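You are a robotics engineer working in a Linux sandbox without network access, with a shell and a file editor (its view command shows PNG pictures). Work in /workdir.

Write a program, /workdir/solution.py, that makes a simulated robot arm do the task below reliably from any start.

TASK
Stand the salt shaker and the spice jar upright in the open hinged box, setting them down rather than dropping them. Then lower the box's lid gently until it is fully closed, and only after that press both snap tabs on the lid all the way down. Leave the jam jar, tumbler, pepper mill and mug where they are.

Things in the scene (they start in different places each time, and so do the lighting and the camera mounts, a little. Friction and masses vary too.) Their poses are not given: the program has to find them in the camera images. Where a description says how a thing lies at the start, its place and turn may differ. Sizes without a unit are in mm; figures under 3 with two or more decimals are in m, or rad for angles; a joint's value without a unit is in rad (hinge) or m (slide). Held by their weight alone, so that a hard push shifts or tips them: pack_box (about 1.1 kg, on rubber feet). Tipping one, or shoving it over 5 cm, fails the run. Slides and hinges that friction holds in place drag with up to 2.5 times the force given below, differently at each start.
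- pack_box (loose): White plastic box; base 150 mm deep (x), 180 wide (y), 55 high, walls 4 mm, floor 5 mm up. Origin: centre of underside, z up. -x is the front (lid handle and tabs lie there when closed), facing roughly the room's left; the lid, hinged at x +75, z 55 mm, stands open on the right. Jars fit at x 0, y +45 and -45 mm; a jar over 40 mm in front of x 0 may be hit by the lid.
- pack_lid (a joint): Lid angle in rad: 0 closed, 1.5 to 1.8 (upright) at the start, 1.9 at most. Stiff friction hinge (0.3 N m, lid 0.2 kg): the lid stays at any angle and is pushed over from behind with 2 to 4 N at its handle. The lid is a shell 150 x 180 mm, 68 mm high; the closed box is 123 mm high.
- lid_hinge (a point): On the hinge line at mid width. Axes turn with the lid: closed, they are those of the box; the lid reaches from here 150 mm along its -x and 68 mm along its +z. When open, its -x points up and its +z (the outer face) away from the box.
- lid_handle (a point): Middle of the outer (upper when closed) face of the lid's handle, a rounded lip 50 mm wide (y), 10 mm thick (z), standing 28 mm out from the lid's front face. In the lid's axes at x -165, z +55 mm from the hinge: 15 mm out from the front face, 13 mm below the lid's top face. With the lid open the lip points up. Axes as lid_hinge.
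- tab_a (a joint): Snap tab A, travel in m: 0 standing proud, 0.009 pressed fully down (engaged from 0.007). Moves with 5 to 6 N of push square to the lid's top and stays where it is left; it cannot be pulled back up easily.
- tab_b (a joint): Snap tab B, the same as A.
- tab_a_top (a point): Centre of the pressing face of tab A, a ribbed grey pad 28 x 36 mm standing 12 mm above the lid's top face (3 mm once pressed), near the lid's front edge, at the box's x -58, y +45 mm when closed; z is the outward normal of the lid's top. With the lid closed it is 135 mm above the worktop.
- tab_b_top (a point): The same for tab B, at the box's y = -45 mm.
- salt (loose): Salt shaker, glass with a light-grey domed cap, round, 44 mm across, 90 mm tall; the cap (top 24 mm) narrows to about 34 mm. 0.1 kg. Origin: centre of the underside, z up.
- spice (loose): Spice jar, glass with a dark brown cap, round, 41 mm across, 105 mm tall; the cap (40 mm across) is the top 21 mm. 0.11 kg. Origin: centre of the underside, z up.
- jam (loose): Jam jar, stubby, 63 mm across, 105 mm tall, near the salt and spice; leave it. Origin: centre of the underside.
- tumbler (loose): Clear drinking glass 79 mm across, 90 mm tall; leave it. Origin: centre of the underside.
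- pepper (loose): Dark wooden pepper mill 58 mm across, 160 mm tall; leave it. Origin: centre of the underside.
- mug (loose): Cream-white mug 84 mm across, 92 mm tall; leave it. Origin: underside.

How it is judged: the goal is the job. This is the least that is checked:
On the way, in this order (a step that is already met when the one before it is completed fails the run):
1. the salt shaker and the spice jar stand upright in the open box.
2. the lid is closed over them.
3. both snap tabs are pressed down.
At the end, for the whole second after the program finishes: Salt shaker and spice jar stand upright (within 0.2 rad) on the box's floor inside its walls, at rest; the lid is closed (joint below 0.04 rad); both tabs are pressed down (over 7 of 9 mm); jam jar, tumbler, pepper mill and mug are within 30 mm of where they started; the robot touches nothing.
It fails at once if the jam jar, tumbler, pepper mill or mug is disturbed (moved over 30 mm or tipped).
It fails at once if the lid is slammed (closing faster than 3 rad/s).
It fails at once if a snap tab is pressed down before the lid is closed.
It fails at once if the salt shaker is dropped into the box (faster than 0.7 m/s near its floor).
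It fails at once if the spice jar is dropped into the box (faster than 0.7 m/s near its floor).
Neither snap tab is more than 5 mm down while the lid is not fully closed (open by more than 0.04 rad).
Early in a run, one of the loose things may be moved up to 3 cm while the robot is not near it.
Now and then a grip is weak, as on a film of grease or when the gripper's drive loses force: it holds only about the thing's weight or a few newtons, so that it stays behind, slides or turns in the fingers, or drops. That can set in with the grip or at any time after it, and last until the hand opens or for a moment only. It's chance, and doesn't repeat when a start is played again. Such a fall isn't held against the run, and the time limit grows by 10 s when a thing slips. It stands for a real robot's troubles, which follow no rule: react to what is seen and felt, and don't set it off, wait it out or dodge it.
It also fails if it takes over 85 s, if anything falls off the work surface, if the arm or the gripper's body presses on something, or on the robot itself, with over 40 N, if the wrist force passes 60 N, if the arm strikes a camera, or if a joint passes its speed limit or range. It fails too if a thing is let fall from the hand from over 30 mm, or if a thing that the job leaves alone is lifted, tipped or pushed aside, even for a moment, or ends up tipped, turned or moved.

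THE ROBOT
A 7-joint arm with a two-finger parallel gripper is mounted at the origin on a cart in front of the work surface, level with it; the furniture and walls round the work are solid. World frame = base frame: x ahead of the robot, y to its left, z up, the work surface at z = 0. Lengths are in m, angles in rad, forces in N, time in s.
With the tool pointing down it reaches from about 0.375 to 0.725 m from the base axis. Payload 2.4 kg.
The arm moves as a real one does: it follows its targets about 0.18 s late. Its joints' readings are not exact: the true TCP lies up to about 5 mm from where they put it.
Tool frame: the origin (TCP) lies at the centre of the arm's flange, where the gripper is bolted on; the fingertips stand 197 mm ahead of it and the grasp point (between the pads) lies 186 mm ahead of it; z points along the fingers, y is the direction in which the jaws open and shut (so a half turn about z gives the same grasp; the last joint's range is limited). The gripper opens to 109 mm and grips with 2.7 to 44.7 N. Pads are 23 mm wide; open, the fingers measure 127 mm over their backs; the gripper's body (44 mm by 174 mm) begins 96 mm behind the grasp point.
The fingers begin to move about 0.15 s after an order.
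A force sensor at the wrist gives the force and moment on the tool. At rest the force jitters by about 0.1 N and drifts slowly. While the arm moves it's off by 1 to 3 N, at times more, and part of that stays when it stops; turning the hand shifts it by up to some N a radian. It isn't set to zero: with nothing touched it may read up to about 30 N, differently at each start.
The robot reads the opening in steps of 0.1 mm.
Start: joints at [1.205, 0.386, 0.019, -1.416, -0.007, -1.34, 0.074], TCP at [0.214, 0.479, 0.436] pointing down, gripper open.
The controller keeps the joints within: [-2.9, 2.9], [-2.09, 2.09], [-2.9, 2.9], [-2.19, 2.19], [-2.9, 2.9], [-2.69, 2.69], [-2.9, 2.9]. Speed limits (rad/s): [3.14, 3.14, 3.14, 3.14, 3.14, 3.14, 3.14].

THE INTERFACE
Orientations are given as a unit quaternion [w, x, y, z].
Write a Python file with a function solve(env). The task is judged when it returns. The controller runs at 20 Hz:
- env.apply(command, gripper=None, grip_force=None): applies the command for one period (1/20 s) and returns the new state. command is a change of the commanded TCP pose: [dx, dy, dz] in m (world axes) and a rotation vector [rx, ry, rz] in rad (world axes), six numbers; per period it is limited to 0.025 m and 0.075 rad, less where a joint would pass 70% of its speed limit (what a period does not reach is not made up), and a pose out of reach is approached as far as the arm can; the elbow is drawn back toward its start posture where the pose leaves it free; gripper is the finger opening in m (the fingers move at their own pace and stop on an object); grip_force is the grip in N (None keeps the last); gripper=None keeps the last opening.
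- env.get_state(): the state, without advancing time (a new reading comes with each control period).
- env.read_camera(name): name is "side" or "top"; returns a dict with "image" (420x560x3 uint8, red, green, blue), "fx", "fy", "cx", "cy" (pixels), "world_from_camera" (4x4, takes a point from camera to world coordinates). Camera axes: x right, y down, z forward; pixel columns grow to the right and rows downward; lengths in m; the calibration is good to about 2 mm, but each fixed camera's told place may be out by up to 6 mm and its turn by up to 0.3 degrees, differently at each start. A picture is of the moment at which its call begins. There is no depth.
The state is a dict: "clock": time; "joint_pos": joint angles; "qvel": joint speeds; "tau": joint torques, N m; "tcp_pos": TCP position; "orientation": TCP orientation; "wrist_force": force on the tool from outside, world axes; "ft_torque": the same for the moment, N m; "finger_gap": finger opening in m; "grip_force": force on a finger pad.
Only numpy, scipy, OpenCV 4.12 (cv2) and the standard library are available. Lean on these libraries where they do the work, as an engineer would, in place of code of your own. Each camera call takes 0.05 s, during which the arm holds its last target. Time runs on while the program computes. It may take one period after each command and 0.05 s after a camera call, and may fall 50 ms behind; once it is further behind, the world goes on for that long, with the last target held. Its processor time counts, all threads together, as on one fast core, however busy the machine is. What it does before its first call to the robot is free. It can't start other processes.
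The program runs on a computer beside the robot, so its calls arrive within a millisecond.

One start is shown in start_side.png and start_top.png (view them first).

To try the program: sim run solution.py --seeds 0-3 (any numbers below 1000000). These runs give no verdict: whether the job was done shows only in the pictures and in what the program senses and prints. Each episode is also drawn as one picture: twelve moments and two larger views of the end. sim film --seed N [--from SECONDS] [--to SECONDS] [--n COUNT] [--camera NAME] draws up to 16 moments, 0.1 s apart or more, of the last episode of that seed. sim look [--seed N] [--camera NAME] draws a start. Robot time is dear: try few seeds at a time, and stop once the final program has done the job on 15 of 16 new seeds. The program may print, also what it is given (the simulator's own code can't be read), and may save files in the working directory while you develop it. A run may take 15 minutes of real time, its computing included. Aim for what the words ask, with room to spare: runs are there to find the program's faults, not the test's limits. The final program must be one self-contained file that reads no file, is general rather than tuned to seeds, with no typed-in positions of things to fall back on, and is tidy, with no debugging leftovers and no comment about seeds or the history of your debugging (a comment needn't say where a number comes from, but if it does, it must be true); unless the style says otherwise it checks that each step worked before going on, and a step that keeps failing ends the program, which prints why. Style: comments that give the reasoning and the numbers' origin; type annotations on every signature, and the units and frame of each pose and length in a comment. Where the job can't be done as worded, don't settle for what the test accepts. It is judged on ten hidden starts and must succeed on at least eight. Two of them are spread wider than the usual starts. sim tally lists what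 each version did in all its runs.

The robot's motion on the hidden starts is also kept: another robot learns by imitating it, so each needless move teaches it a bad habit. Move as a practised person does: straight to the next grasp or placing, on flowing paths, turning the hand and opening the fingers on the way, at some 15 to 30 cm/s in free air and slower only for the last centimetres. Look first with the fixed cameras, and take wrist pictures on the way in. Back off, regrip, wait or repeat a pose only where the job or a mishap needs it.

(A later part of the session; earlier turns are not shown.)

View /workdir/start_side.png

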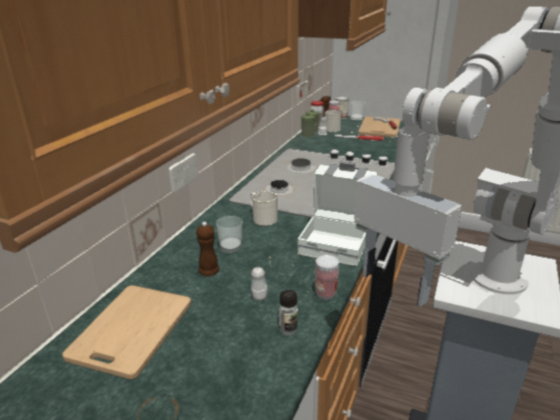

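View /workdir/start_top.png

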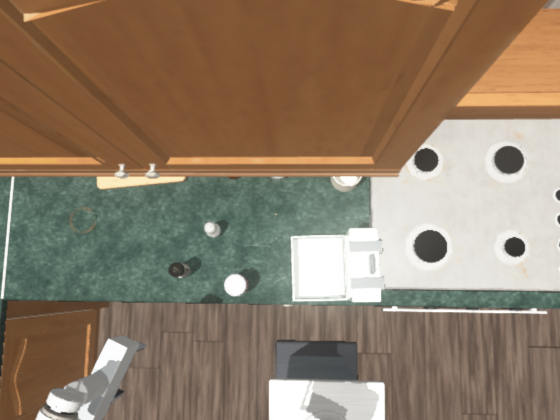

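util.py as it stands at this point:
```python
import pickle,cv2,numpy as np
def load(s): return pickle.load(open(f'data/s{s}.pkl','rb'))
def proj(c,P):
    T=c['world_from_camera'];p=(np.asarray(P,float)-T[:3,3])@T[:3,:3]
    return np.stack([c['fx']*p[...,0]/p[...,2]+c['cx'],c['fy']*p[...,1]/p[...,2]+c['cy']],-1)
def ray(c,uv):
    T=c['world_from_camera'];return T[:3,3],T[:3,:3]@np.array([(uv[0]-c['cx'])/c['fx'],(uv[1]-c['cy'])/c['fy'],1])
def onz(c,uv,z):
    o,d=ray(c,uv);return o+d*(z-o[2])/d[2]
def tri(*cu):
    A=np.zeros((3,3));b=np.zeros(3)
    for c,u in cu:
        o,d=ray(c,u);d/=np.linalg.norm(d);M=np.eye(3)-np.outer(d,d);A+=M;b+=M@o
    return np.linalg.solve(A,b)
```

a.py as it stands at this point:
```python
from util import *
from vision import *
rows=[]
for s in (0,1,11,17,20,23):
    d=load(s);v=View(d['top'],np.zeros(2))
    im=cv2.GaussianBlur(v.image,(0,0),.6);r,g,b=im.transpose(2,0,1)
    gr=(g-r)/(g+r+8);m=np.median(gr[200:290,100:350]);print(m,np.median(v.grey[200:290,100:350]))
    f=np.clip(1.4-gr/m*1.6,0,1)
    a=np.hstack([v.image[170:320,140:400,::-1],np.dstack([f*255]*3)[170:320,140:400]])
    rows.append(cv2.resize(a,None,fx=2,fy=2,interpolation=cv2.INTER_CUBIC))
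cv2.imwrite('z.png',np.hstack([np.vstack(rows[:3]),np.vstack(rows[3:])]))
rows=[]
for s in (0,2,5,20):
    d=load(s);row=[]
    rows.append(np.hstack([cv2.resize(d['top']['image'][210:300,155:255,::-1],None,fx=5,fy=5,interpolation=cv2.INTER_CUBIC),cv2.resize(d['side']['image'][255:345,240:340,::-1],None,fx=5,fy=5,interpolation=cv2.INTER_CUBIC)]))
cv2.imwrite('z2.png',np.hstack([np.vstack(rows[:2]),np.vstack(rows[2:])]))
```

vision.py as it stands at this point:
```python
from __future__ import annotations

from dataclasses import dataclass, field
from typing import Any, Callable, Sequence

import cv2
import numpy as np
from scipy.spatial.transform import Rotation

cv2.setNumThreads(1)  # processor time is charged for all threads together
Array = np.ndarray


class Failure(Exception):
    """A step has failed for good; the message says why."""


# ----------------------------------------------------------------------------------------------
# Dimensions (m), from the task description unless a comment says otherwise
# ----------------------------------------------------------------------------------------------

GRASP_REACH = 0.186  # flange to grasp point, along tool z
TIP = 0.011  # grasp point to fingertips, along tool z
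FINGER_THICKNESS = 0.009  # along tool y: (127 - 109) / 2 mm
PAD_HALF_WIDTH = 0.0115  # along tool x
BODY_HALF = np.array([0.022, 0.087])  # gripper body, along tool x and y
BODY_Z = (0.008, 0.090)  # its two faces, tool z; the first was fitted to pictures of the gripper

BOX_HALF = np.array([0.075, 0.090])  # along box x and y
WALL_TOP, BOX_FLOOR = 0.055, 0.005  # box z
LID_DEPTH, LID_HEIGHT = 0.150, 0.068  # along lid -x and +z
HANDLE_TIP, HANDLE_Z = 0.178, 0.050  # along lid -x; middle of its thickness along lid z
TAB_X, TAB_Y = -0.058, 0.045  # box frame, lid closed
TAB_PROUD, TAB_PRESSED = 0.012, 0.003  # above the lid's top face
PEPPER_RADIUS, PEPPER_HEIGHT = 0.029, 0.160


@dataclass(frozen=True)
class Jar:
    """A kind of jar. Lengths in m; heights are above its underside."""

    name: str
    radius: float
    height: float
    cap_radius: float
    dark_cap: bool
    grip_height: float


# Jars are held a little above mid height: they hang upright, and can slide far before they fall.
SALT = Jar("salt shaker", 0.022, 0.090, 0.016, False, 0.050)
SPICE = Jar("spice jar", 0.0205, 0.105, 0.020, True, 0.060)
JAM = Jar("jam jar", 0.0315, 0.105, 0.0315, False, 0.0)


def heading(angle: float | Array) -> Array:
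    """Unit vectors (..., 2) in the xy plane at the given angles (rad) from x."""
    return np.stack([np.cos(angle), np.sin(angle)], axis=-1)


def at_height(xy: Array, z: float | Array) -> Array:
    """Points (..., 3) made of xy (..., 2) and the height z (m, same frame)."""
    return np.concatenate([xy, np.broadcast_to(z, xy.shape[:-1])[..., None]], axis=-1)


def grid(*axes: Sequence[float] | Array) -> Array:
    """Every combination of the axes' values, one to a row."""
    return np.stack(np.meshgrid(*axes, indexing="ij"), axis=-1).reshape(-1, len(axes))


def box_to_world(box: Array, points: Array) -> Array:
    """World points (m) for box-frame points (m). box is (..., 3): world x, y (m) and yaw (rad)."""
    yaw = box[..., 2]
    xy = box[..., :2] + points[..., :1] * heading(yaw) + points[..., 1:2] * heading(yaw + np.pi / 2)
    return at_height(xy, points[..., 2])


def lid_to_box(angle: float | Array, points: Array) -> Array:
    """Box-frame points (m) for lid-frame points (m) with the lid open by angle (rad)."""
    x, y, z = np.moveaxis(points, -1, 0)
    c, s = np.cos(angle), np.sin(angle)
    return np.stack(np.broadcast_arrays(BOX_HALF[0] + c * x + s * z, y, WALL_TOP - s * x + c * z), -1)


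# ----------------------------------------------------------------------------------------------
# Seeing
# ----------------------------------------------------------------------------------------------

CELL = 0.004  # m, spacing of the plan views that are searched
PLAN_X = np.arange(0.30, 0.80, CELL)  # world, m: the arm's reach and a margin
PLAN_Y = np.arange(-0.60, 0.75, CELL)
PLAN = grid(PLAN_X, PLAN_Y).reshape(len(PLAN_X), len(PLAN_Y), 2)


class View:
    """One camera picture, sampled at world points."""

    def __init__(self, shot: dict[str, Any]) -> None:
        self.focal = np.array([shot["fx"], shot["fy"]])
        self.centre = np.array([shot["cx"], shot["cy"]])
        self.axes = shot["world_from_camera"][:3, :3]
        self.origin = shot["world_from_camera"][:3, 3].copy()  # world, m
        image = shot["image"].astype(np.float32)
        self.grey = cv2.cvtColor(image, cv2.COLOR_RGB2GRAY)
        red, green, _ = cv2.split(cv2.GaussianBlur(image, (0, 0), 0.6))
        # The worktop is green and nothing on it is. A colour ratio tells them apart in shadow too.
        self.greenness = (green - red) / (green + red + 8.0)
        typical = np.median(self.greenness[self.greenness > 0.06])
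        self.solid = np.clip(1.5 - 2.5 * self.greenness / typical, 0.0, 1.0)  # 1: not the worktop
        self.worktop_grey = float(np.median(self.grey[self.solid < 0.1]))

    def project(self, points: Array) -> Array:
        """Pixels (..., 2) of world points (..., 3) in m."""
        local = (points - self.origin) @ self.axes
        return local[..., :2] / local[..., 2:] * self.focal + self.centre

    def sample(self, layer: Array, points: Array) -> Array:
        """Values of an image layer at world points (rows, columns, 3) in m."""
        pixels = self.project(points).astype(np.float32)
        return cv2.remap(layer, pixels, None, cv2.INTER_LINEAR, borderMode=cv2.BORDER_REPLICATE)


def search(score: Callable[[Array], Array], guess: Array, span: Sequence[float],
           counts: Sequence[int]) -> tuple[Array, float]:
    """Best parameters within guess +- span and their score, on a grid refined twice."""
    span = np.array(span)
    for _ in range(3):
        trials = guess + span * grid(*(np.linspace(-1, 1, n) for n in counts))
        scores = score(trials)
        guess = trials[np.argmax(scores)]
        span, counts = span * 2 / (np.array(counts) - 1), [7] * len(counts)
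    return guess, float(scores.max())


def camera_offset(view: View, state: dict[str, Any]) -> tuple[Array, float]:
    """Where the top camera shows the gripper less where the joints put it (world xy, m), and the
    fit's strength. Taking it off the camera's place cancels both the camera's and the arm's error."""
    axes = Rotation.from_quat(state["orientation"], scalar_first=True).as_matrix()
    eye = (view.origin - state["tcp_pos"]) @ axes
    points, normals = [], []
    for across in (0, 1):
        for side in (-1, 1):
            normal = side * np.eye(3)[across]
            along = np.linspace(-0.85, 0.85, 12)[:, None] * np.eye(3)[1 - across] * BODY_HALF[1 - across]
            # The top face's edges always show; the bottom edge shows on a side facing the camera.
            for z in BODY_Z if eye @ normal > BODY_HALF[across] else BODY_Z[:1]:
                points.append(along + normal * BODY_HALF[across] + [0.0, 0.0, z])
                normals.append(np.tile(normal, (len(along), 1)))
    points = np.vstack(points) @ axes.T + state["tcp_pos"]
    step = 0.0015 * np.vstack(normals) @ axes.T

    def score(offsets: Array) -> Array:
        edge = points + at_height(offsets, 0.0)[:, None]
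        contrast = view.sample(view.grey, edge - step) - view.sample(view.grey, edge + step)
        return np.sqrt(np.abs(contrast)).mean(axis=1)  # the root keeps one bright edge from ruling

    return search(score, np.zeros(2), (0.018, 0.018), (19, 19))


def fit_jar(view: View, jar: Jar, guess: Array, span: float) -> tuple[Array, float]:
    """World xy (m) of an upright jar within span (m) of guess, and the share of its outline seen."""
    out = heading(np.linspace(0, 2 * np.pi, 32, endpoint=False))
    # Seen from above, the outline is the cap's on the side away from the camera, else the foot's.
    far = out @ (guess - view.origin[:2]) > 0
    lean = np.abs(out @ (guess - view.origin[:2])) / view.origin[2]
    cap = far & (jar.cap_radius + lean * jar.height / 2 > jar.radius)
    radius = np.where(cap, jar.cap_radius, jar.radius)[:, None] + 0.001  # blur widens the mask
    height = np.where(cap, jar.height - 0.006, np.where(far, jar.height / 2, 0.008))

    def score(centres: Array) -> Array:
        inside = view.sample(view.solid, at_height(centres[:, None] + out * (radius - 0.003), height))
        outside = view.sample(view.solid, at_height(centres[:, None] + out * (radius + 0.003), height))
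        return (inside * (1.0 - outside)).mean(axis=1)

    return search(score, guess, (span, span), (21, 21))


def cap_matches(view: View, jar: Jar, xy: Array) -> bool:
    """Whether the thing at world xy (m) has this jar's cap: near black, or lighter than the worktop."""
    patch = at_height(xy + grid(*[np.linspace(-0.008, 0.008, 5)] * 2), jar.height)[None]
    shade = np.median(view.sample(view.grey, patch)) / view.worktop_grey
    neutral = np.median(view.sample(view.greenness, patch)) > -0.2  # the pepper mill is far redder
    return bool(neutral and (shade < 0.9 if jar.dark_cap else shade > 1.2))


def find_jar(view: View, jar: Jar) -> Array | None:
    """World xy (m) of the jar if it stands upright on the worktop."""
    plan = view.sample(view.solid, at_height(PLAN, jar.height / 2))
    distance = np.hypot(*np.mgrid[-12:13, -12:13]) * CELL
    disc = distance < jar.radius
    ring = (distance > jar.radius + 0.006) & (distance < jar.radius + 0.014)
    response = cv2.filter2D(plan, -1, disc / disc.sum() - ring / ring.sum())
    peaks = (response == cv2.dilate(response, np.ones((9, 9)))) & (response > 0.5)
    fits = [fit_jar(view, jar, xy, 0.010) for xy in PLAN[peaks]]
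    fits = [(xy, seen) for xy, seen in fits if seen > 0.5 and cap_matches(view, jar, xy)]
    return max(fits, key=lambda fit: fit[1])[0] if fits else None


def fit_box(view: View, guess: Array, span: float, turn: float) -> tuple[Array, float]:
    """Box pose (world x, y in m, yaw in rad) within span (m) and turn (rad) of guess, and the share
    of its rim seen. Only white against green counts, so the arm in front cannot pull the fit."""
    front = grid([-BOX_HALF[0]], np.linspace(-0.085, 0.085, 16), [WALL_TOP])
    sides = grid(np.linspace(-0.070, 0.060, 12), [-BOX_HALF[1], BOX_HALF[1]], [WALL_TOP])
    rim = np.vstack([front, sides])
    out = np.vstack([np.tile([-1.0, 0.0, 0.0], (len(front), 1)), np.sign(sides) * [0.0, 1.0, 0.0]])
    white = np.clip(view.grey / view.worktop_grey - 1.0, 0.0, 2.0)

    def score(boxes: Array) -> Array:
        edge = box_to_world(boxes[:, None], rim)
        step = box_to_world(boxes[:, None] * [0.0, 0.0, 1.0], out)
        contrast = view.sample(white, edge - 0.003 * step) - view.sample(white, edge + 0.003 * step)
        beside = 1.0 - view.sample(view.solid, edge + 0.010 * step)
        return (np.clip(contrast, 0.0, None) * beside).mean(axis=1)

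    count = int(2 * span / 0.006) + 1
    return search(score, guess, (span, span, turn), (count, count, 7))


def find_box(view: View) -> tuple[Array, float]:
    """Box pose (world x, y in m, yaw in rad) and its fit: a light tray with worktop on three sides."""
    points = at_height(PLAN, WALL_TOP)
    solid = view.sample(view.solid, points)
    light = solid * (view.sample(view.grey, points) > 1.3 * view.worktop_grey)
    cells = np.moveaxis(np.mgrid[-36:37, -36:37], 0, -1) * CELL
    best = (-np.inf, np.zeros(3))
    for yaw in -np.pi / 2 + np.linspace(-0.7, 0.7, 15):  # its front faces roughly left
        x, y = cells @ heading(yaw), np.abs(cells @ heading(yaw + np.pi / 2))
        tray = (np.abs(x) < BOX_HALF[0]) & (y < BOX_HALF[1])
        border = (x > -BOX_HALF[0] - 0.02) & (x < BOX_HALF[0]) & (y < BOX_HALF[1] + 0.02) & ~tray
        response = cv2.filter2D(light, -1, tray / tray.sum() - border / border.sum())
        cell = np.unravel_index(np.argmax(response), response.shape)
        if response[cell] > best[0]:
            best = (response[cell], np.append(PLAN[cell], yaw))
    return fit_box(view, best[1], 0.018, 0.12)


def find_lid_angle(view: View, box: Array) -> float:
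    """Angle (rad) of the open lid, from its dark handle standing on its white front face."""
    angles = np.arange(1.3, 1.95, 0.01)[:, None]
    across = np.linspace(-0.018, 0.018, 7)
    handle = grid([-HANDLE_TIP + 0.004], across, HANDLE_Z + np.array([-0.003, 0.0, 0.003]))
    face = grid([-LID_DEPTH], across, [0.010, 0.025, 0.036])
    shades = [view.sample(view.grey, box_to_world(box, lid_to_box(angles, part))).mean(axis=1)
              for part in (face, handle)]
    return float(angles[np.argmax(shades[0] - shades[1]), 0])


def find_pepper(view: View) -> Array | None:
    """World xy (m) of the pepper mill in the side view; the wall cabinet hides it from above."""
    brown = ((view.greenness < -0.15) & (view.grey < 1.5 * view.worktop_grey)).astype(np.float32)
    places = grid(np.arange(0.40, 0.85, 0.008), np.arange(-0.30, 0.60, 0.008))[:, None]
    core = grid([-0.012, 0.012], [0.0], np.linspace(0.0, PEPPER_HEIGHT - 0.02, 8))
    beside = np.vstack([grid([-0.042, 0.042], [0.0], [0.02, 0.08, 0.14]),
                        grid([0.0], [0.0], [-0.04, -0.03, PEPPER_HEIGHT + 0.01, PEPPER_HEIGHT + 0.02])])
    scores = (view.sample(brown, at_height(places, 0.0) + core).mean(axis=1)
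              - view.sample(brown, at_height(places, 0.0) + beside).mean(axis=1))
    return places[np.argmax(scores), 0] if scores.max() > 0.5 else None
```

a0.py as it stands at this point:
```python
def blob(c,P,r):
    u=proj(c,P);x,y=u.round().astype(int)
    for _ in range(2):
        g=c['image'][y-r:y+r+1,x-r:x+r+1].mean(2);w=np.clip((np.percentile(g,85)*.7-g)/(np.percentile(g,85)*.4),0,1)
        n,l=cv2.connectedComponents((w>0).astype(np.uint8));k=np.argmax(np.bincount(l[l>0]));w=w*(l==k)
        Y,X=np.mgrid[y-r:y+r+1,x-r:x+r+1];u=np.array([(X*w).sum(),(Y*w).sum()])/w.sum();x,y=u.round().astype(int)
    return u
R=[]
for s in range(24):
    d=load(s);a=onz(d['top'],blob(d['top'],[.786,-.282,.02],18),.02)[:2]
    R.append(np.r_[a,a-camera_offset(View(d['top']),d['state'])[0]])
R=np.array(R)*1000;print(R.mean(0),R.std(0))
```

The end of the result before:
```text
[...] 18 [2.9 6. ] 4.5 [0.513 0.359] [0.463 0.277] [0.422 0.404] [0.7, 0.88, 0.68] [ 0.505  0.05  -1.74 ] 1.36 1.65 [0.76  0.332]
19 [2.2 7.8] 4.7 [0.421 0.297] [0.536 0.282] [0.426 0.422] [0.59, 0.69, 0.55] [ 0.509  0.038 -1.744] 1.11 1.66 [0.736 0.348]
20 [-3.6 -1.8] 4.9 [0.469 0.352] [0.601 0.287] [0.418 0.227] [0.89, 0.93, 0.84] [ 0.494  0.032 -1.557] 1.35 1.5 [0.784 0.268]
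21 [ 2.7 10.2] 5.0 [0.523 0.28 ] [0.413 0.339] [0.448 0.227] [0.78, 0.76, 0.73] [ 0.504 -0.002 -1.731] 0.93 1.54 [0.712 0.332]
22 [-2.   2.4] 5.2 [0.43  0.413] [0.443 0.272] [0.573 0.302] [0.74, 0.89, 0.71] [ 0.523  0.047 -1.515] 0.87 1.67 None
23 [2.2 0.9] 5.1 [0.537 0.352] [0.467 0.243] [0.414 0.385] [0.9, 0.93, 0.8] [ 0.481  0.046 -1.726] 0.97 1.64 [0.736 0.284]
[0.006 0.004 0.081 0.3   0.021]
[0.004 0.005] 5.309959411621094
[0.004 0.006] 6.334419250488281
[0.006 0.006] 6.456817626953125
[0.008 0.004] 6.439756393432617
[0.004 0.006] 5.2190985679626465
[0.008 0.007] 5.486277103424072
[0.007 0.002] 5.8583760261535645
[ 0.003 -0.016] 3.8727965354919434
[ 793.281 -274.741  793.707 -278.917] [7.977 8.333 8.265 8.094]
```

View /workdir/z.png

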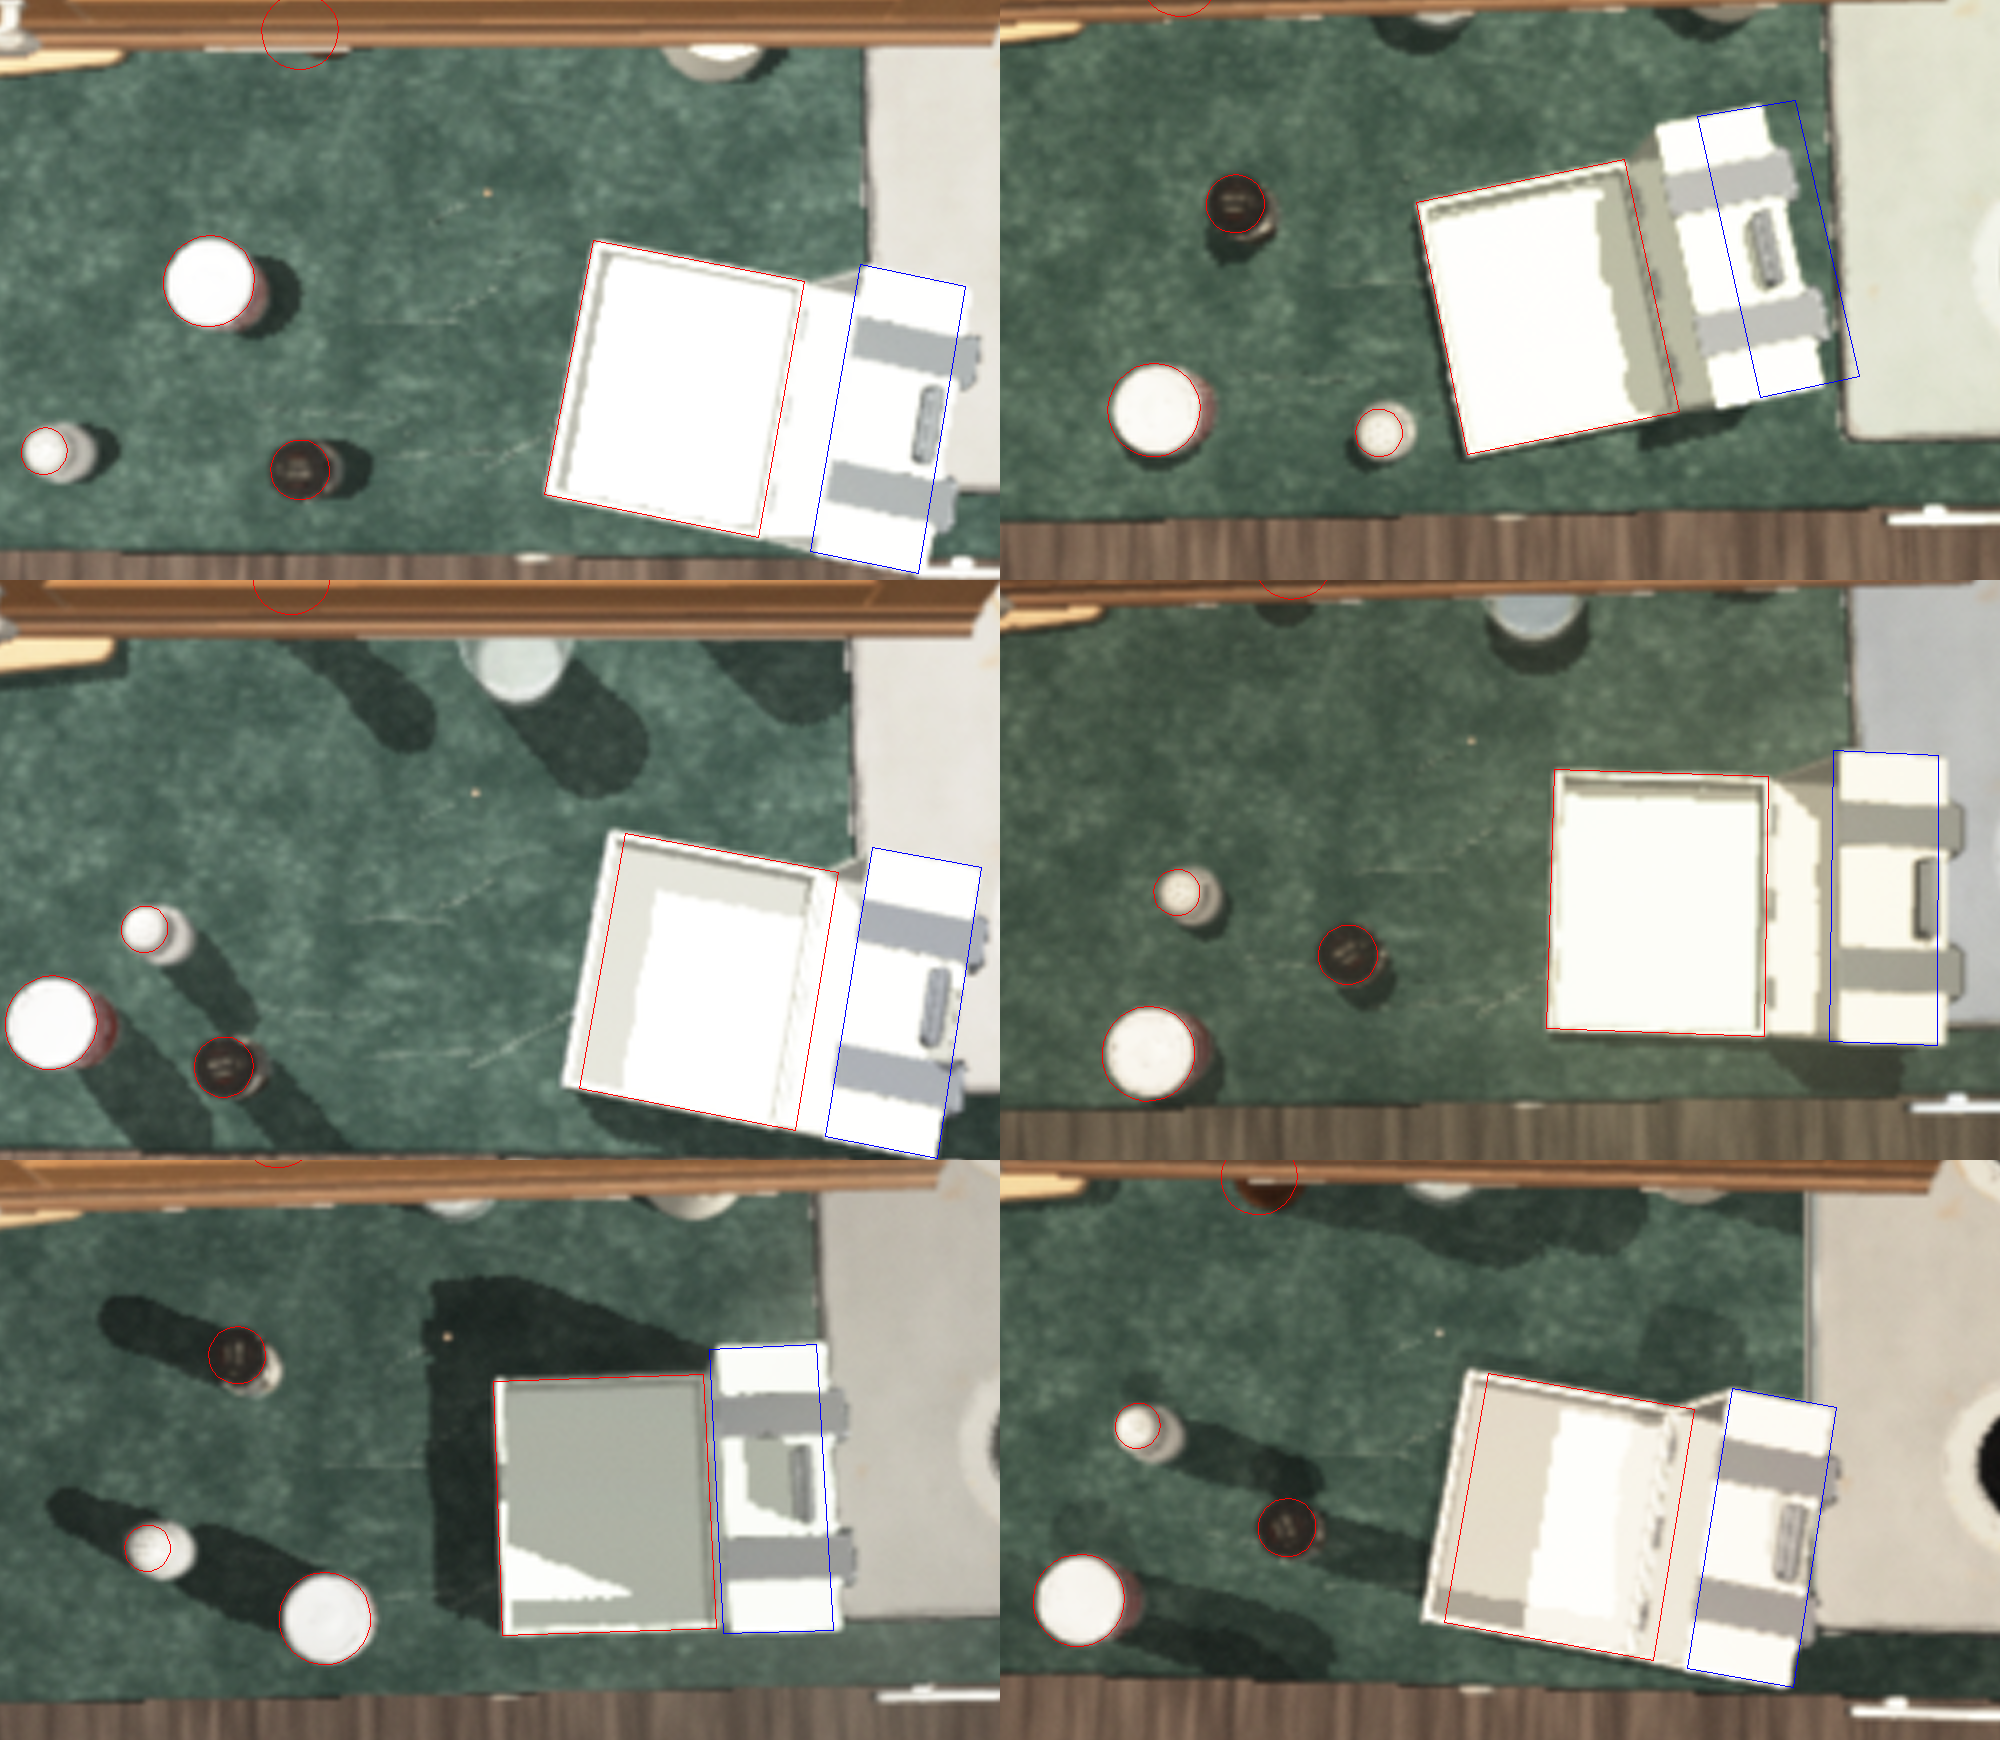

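```bash
cd /workdir; python3 - <<'E'
import re
s=open('vision.py').read()
s=s.replace("""    white = np.clip(view.grey / view.worktop_grey - 1.0, 0.0, 2.0)
""","""    # The blur spreads each edge over the 6 mm between the coarse trials.
    white = cv2.GaussianBlur(np.clip(view.grey / view.worktop_grey - 1.0, 0.0, 1.2), (0, 0), 1.3)
""")
s=s.replace("edge + 0.010 * step","edge + 0.012 * step")
s=s.replace("span * 2 / (np.array(counts) - 1), [7]","span * 2.5 / (np.array(counts) - 1), [7]")
a=s.index("    angles = np.arange(1.3");b=s.index("def find_pepper")
s=s[:a]+'''    angles = np.arange(1.40, 1.91, 0.01)[:, None]
    across = np.linspace(-0.018, 0.018, 7)
    handle = grid([-HANDLE_TIP + 0.006], across, HANDLE_Z + np.array([-0.003, 0.0, 0.003]))
    before = grid([-LID_DEPTH], across, [0.008, 0.020, 0.032])
    corners = grid([-LID_DEPTH], [-0.076, 0.076], np.linspace(0.006, LID_HEIGHT - 0.006, 8))
    dark, *light = (view.sample(view.grey, box_to_world(box, lid_to_box(angles, part))).mean(axis=1)
                    for part in (handle, before, corners))
    return float(angles[np.argmax(light[0] + 2 * light[1] - dark), 0])


'''+s[b:]
s=s.replace("view.greenness < -0.15","view.greenness < -0.08")
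open('vision.py','w').write(s)
s=open('a0.py').read().replace("[.786,-.282,.02]","onz(load(2)['top'],(426,237),.02)")
open('a0.py','w').write(s)
E
python3 tv.py; cat > a.py <<'E'
from util import *
from vision import *
for s in range(24):
    d=load(s);v=View(d['top']);o=[]
    for j in(SALT,SPICE,JAM):
        xy=find_jar(v,j);patch = at_height(xy + grid(*[np.linspace(-0.008, 0.008, 5)] * 2), j.height)[None]
        o+=[np.median(v.sample(v.grey,patch))/v.worktop_grey,np.median(v.sample(v.greenness,patch))]
    print(s,np.round(o,2))
E
python3 a.py
```

View /workdir/z.png

```text
0 [4.3 5.2] 5.0 [0.431 0.446] [0.419 0.267] [0.547 0.331] [0.71, 0.89, 0.75] [ 0.477  0.011 -1.771] 0.59 1.68 [0.736 0.292]
1 [-4.5  9.2] 5.5 [0.42  0.196] [0.578 0.292] [0.439 0.349] [0.86, 0.84, 0.67] [ 0.506  0.08  -1.387] 0.58 1.64 [0.76  0.348]
2 [4.  4.8] 5.3 [0.439 0.442] [0.592 0.339] [0.465 0.284] [0.81, 0.84, 0.76] [ 0.478  0.023 -1.738] 0.55 1.58 [0.776 0.332]
3 [-1.2 -0.8] 4.7 [0.575 0.352] [0.475 0.402] [0.423 0.276] [0.88, 0.9, 0.78] [ 0.486  0.051 -1.541] 0.57 1.69 [0.776 0.252]
4 [-2.5  4.8] 5.2 [0.451 0.246] [0.565 0.359] [0.418 0.386] [0.81, 0.75, 0.54] [ 0.486 -0.002 -1.741] 0.58 1.57 [0.784 0.308]
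5 [1.2 2. ] 5.5 [0.416 0.442] [0.415 0.214] [0.535 0.36 ] [0.82, 0.89, 0.56] [ 0.518  0.056 -1.661] 0.53 1.5 [0.688 0.332]
6 [-1.7  1.2] 6.4 [0.482 0.37 ] [0.583 0.279] [0.48  0.226] [0.67, 0.74, 0.72] [ 0.526  0.05  -1.618] 0.51 1.64 [0.696 0.292]
7 [-1.2  1.2] 5.0 [0.503 0.296] [0.44  0.438] [0.435 0.233] [0.74, 0.83, 0.67] [ 0.491  0.086 -1.671] 0.59 1.65 [0.728 0.236]
8 [-0.5  2. ] 5.0 [0.448 0.438] [0.555 0.266] [0.446 0.261] [0.83, 0.89, 0.79] [ 0.486  0.071 -1.461] 0.56 1.77 [0.68  0.268]
9 [7.7 6. ] 5.8 [0.402 0.246] [0.456 0.356] [0.543 0.341] [0.77, 0.8, 0.66] [ 0.503  0.01  -1.454] 0.56 1.53 [0.704 0.308]
10 [0.  4.8] 5.3 [0.449 0.444] [0.528 0.286] [0.442 0.213] [0.75, 0.84, 0.81] [ 0.486  0.003 -1.711] 0.51 1.54 [0.744 0.356]
11 [-7.5  2. ] 5.2 [0.512 0.369] [0.419 0.308] [0.447 0.427] [0.85, 0.81, 0.65] [ 0.485 -0.009 -1.754] 0.59 1.65 [0.768 0.292]
12 [0.5 6.8] 5.9 [0.406 0.206] [0.563 0.322] [0.473 0.389] [0.78, 0.68, 0.52] [ 0.528  0.072 -1.701] 0.52 1.57 [0.792 0.356]
13 [2. 6.] 5.0 [0.42  0.291] [0.47  0.407] [0.58  0.347] [0.78, 0.68, 0.59] [ 0.514  0.028 -1.671] 0.47 1.56 [0.76  0.284]
14 [-4.   8.8] 5.0 [0.469 0.413] [0.495 0.295] [0.406 0.284] [0.67, 0.89, 0.76] [ 0.511  0.026 -1.424] 0.6 1.74 [0.76 0.3 ]
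15 [-1.2  6.5] 5.4 [0.409 0.401] [0.48  0.191] [0.529 0.309] [0.6, 0.81, 0.53] [ 0.529  0.046 -1.747] 0.5 1.58 [0.704 0.34 ]
16 [-4.  -0.8] 5.4 [0.479 0.286] [0.563 0.341] [0.424 0.421] [0.81, 0.78, 0.61] [ 0.501 -0.008 -1.631] 0.57 1.65 [0.736 0.268]
17 [-5.5  5.7] 5.2 [0.51  0.348] [0.464 0.229] [0.401 0.365] [0.72, 0.87, 0.77] [ 0.498  0.016 -1.624] 0.52 1.73 [0.752 0.284]
18 [2.8 6. ] 4.5 [0.513 0.359] [0.463 0.277] [0.423 0.404] [0.7, 0.88, 0.68] [ 0.506  0.05  -1.738] 0.57 1.66 [0.752 0.34 ]
19 [2.  7.7] 4.7 [0.421 0.298] [0.536 0.282] [0.426 0.422] [0.59, 0.69, 0.55] [ 0.51   0.038 -1.747] 0.5 1.66 [0.728 0.348]
20 [-3.7 -1.7] 4.9 [0.469 0.352] [0.601 0.287] [0.418 0.227] [0.89, 0.93, 0.84] [ 0.494  0.032 -1.561] 0.56 1.51 [0.784 0.268]
21 [ 2.5 10. ] 5.0 [0.523 0.28 ] [0.413 0.339] [0.448 0.228] [0.78, 0.76, 0.72] [ 0.505 -0.002 -1.724] 0.5 1.56 [0.712 0.332]
22 [-2.   2.5] 5.2 [0.43  0.412] [0.443 0.272] [0.573 0.302] [0.74, 0.89, 0.71] [ 0.522  0.046 -1.511] 0.5 1.67 [0.704 0.276]
23 [2.3 0.8] 5.1 [0.536 0.352] [0.467 0.243] [0.414 0.385] [0.9, 0.93, 0.8] [ 0.483  0.063 -1.724] 0.6 1.76 [0.728 0.292]
[0.008 0.004 0.08  0.296 0.023]
[0.004 0.005] 5.300909042358398
[0.004 0.006] 6.324326038360596
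[0.006 0.006] 6.458178997039795
[0.008 0.004] 6.438958644866943
[0.004 0.006] 5.218931674957275
[0.008 0.007] 5.4606523513793945
[0.006 0.001] 5.841524600982666
[ 0.003 -0.016] 3.877501964569092
[ 528.05  -292.225  528.466 -296.417] [3.828 4.62  2.373 2.235]
0 [ 2.38 -0.    0.65 -0.04  2.52 -0.  ]
1 [ 2.56 -0.01  0.59 -0.05  2.72 -0.  ]
2 [ 2.2  -0.    0.61 -0.04  2.28 -0.  ]
3 [ 2.64 -0.01  0.63 -0.04  2.9  -0.  ]
4 [ 2.41 -0.    0.6  -0.04  2.47  0.  ]
5 [ 2.28 -0.    0.66 -0.05  2.34  0.  ]
6 [ 2.56 -0.    0.7  -0.02  2.74 -0.  ]
7 [ 2.57 -0.    0.6  -0.04  2.72  0.  ]
8 [ 2.39 -0.    0.67 -0.07  2.46  0.  ]
9 [ 2.7  -0.01  0.6  -0.04  2.89  0.  ]
10 [ 2.41 -0.01  0.65 -0.03  2.64 -0.  ]
11 [ 2.49 -0.    0.58 -0.04  2.57 -0.  ]
12 [ 2.42 -0.    0.62 -0.03  2.52  0.  ]
13 [ 2.45 -0.    0.66 -0.02  2.6   0.  ]
14 [ 2.43 -0.01  0.61 -0.04  2.55 -0.  ]
15 [ 2.22 -0.    0.77 -0.02  2.3   0.  ]
16 [ 2.44 -0.    0.61 -0.04  2.53  0.  ]
17 [ 2.6  -0.02  0.72 -0.04  2.89 -0.01]
18 [ 2.55 -0.01  0.68 -0.05  2.71 -0.  ]
19 [ 2.37 -0.    0.67 -0.03  2.48 -0.  ]
20 [ 2.69 -0.01  0.67 -0.03  2.96 -0.  ]
21 [ 2.22 -0.    0.67 -0.02  2.29  0.  ]
22 [ 2.09 -0.    0.67 -0.06  2.11  0.  ]
23 [ 2.82 -0.01  0.63 -0.05  2.99 -0.  ]
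```

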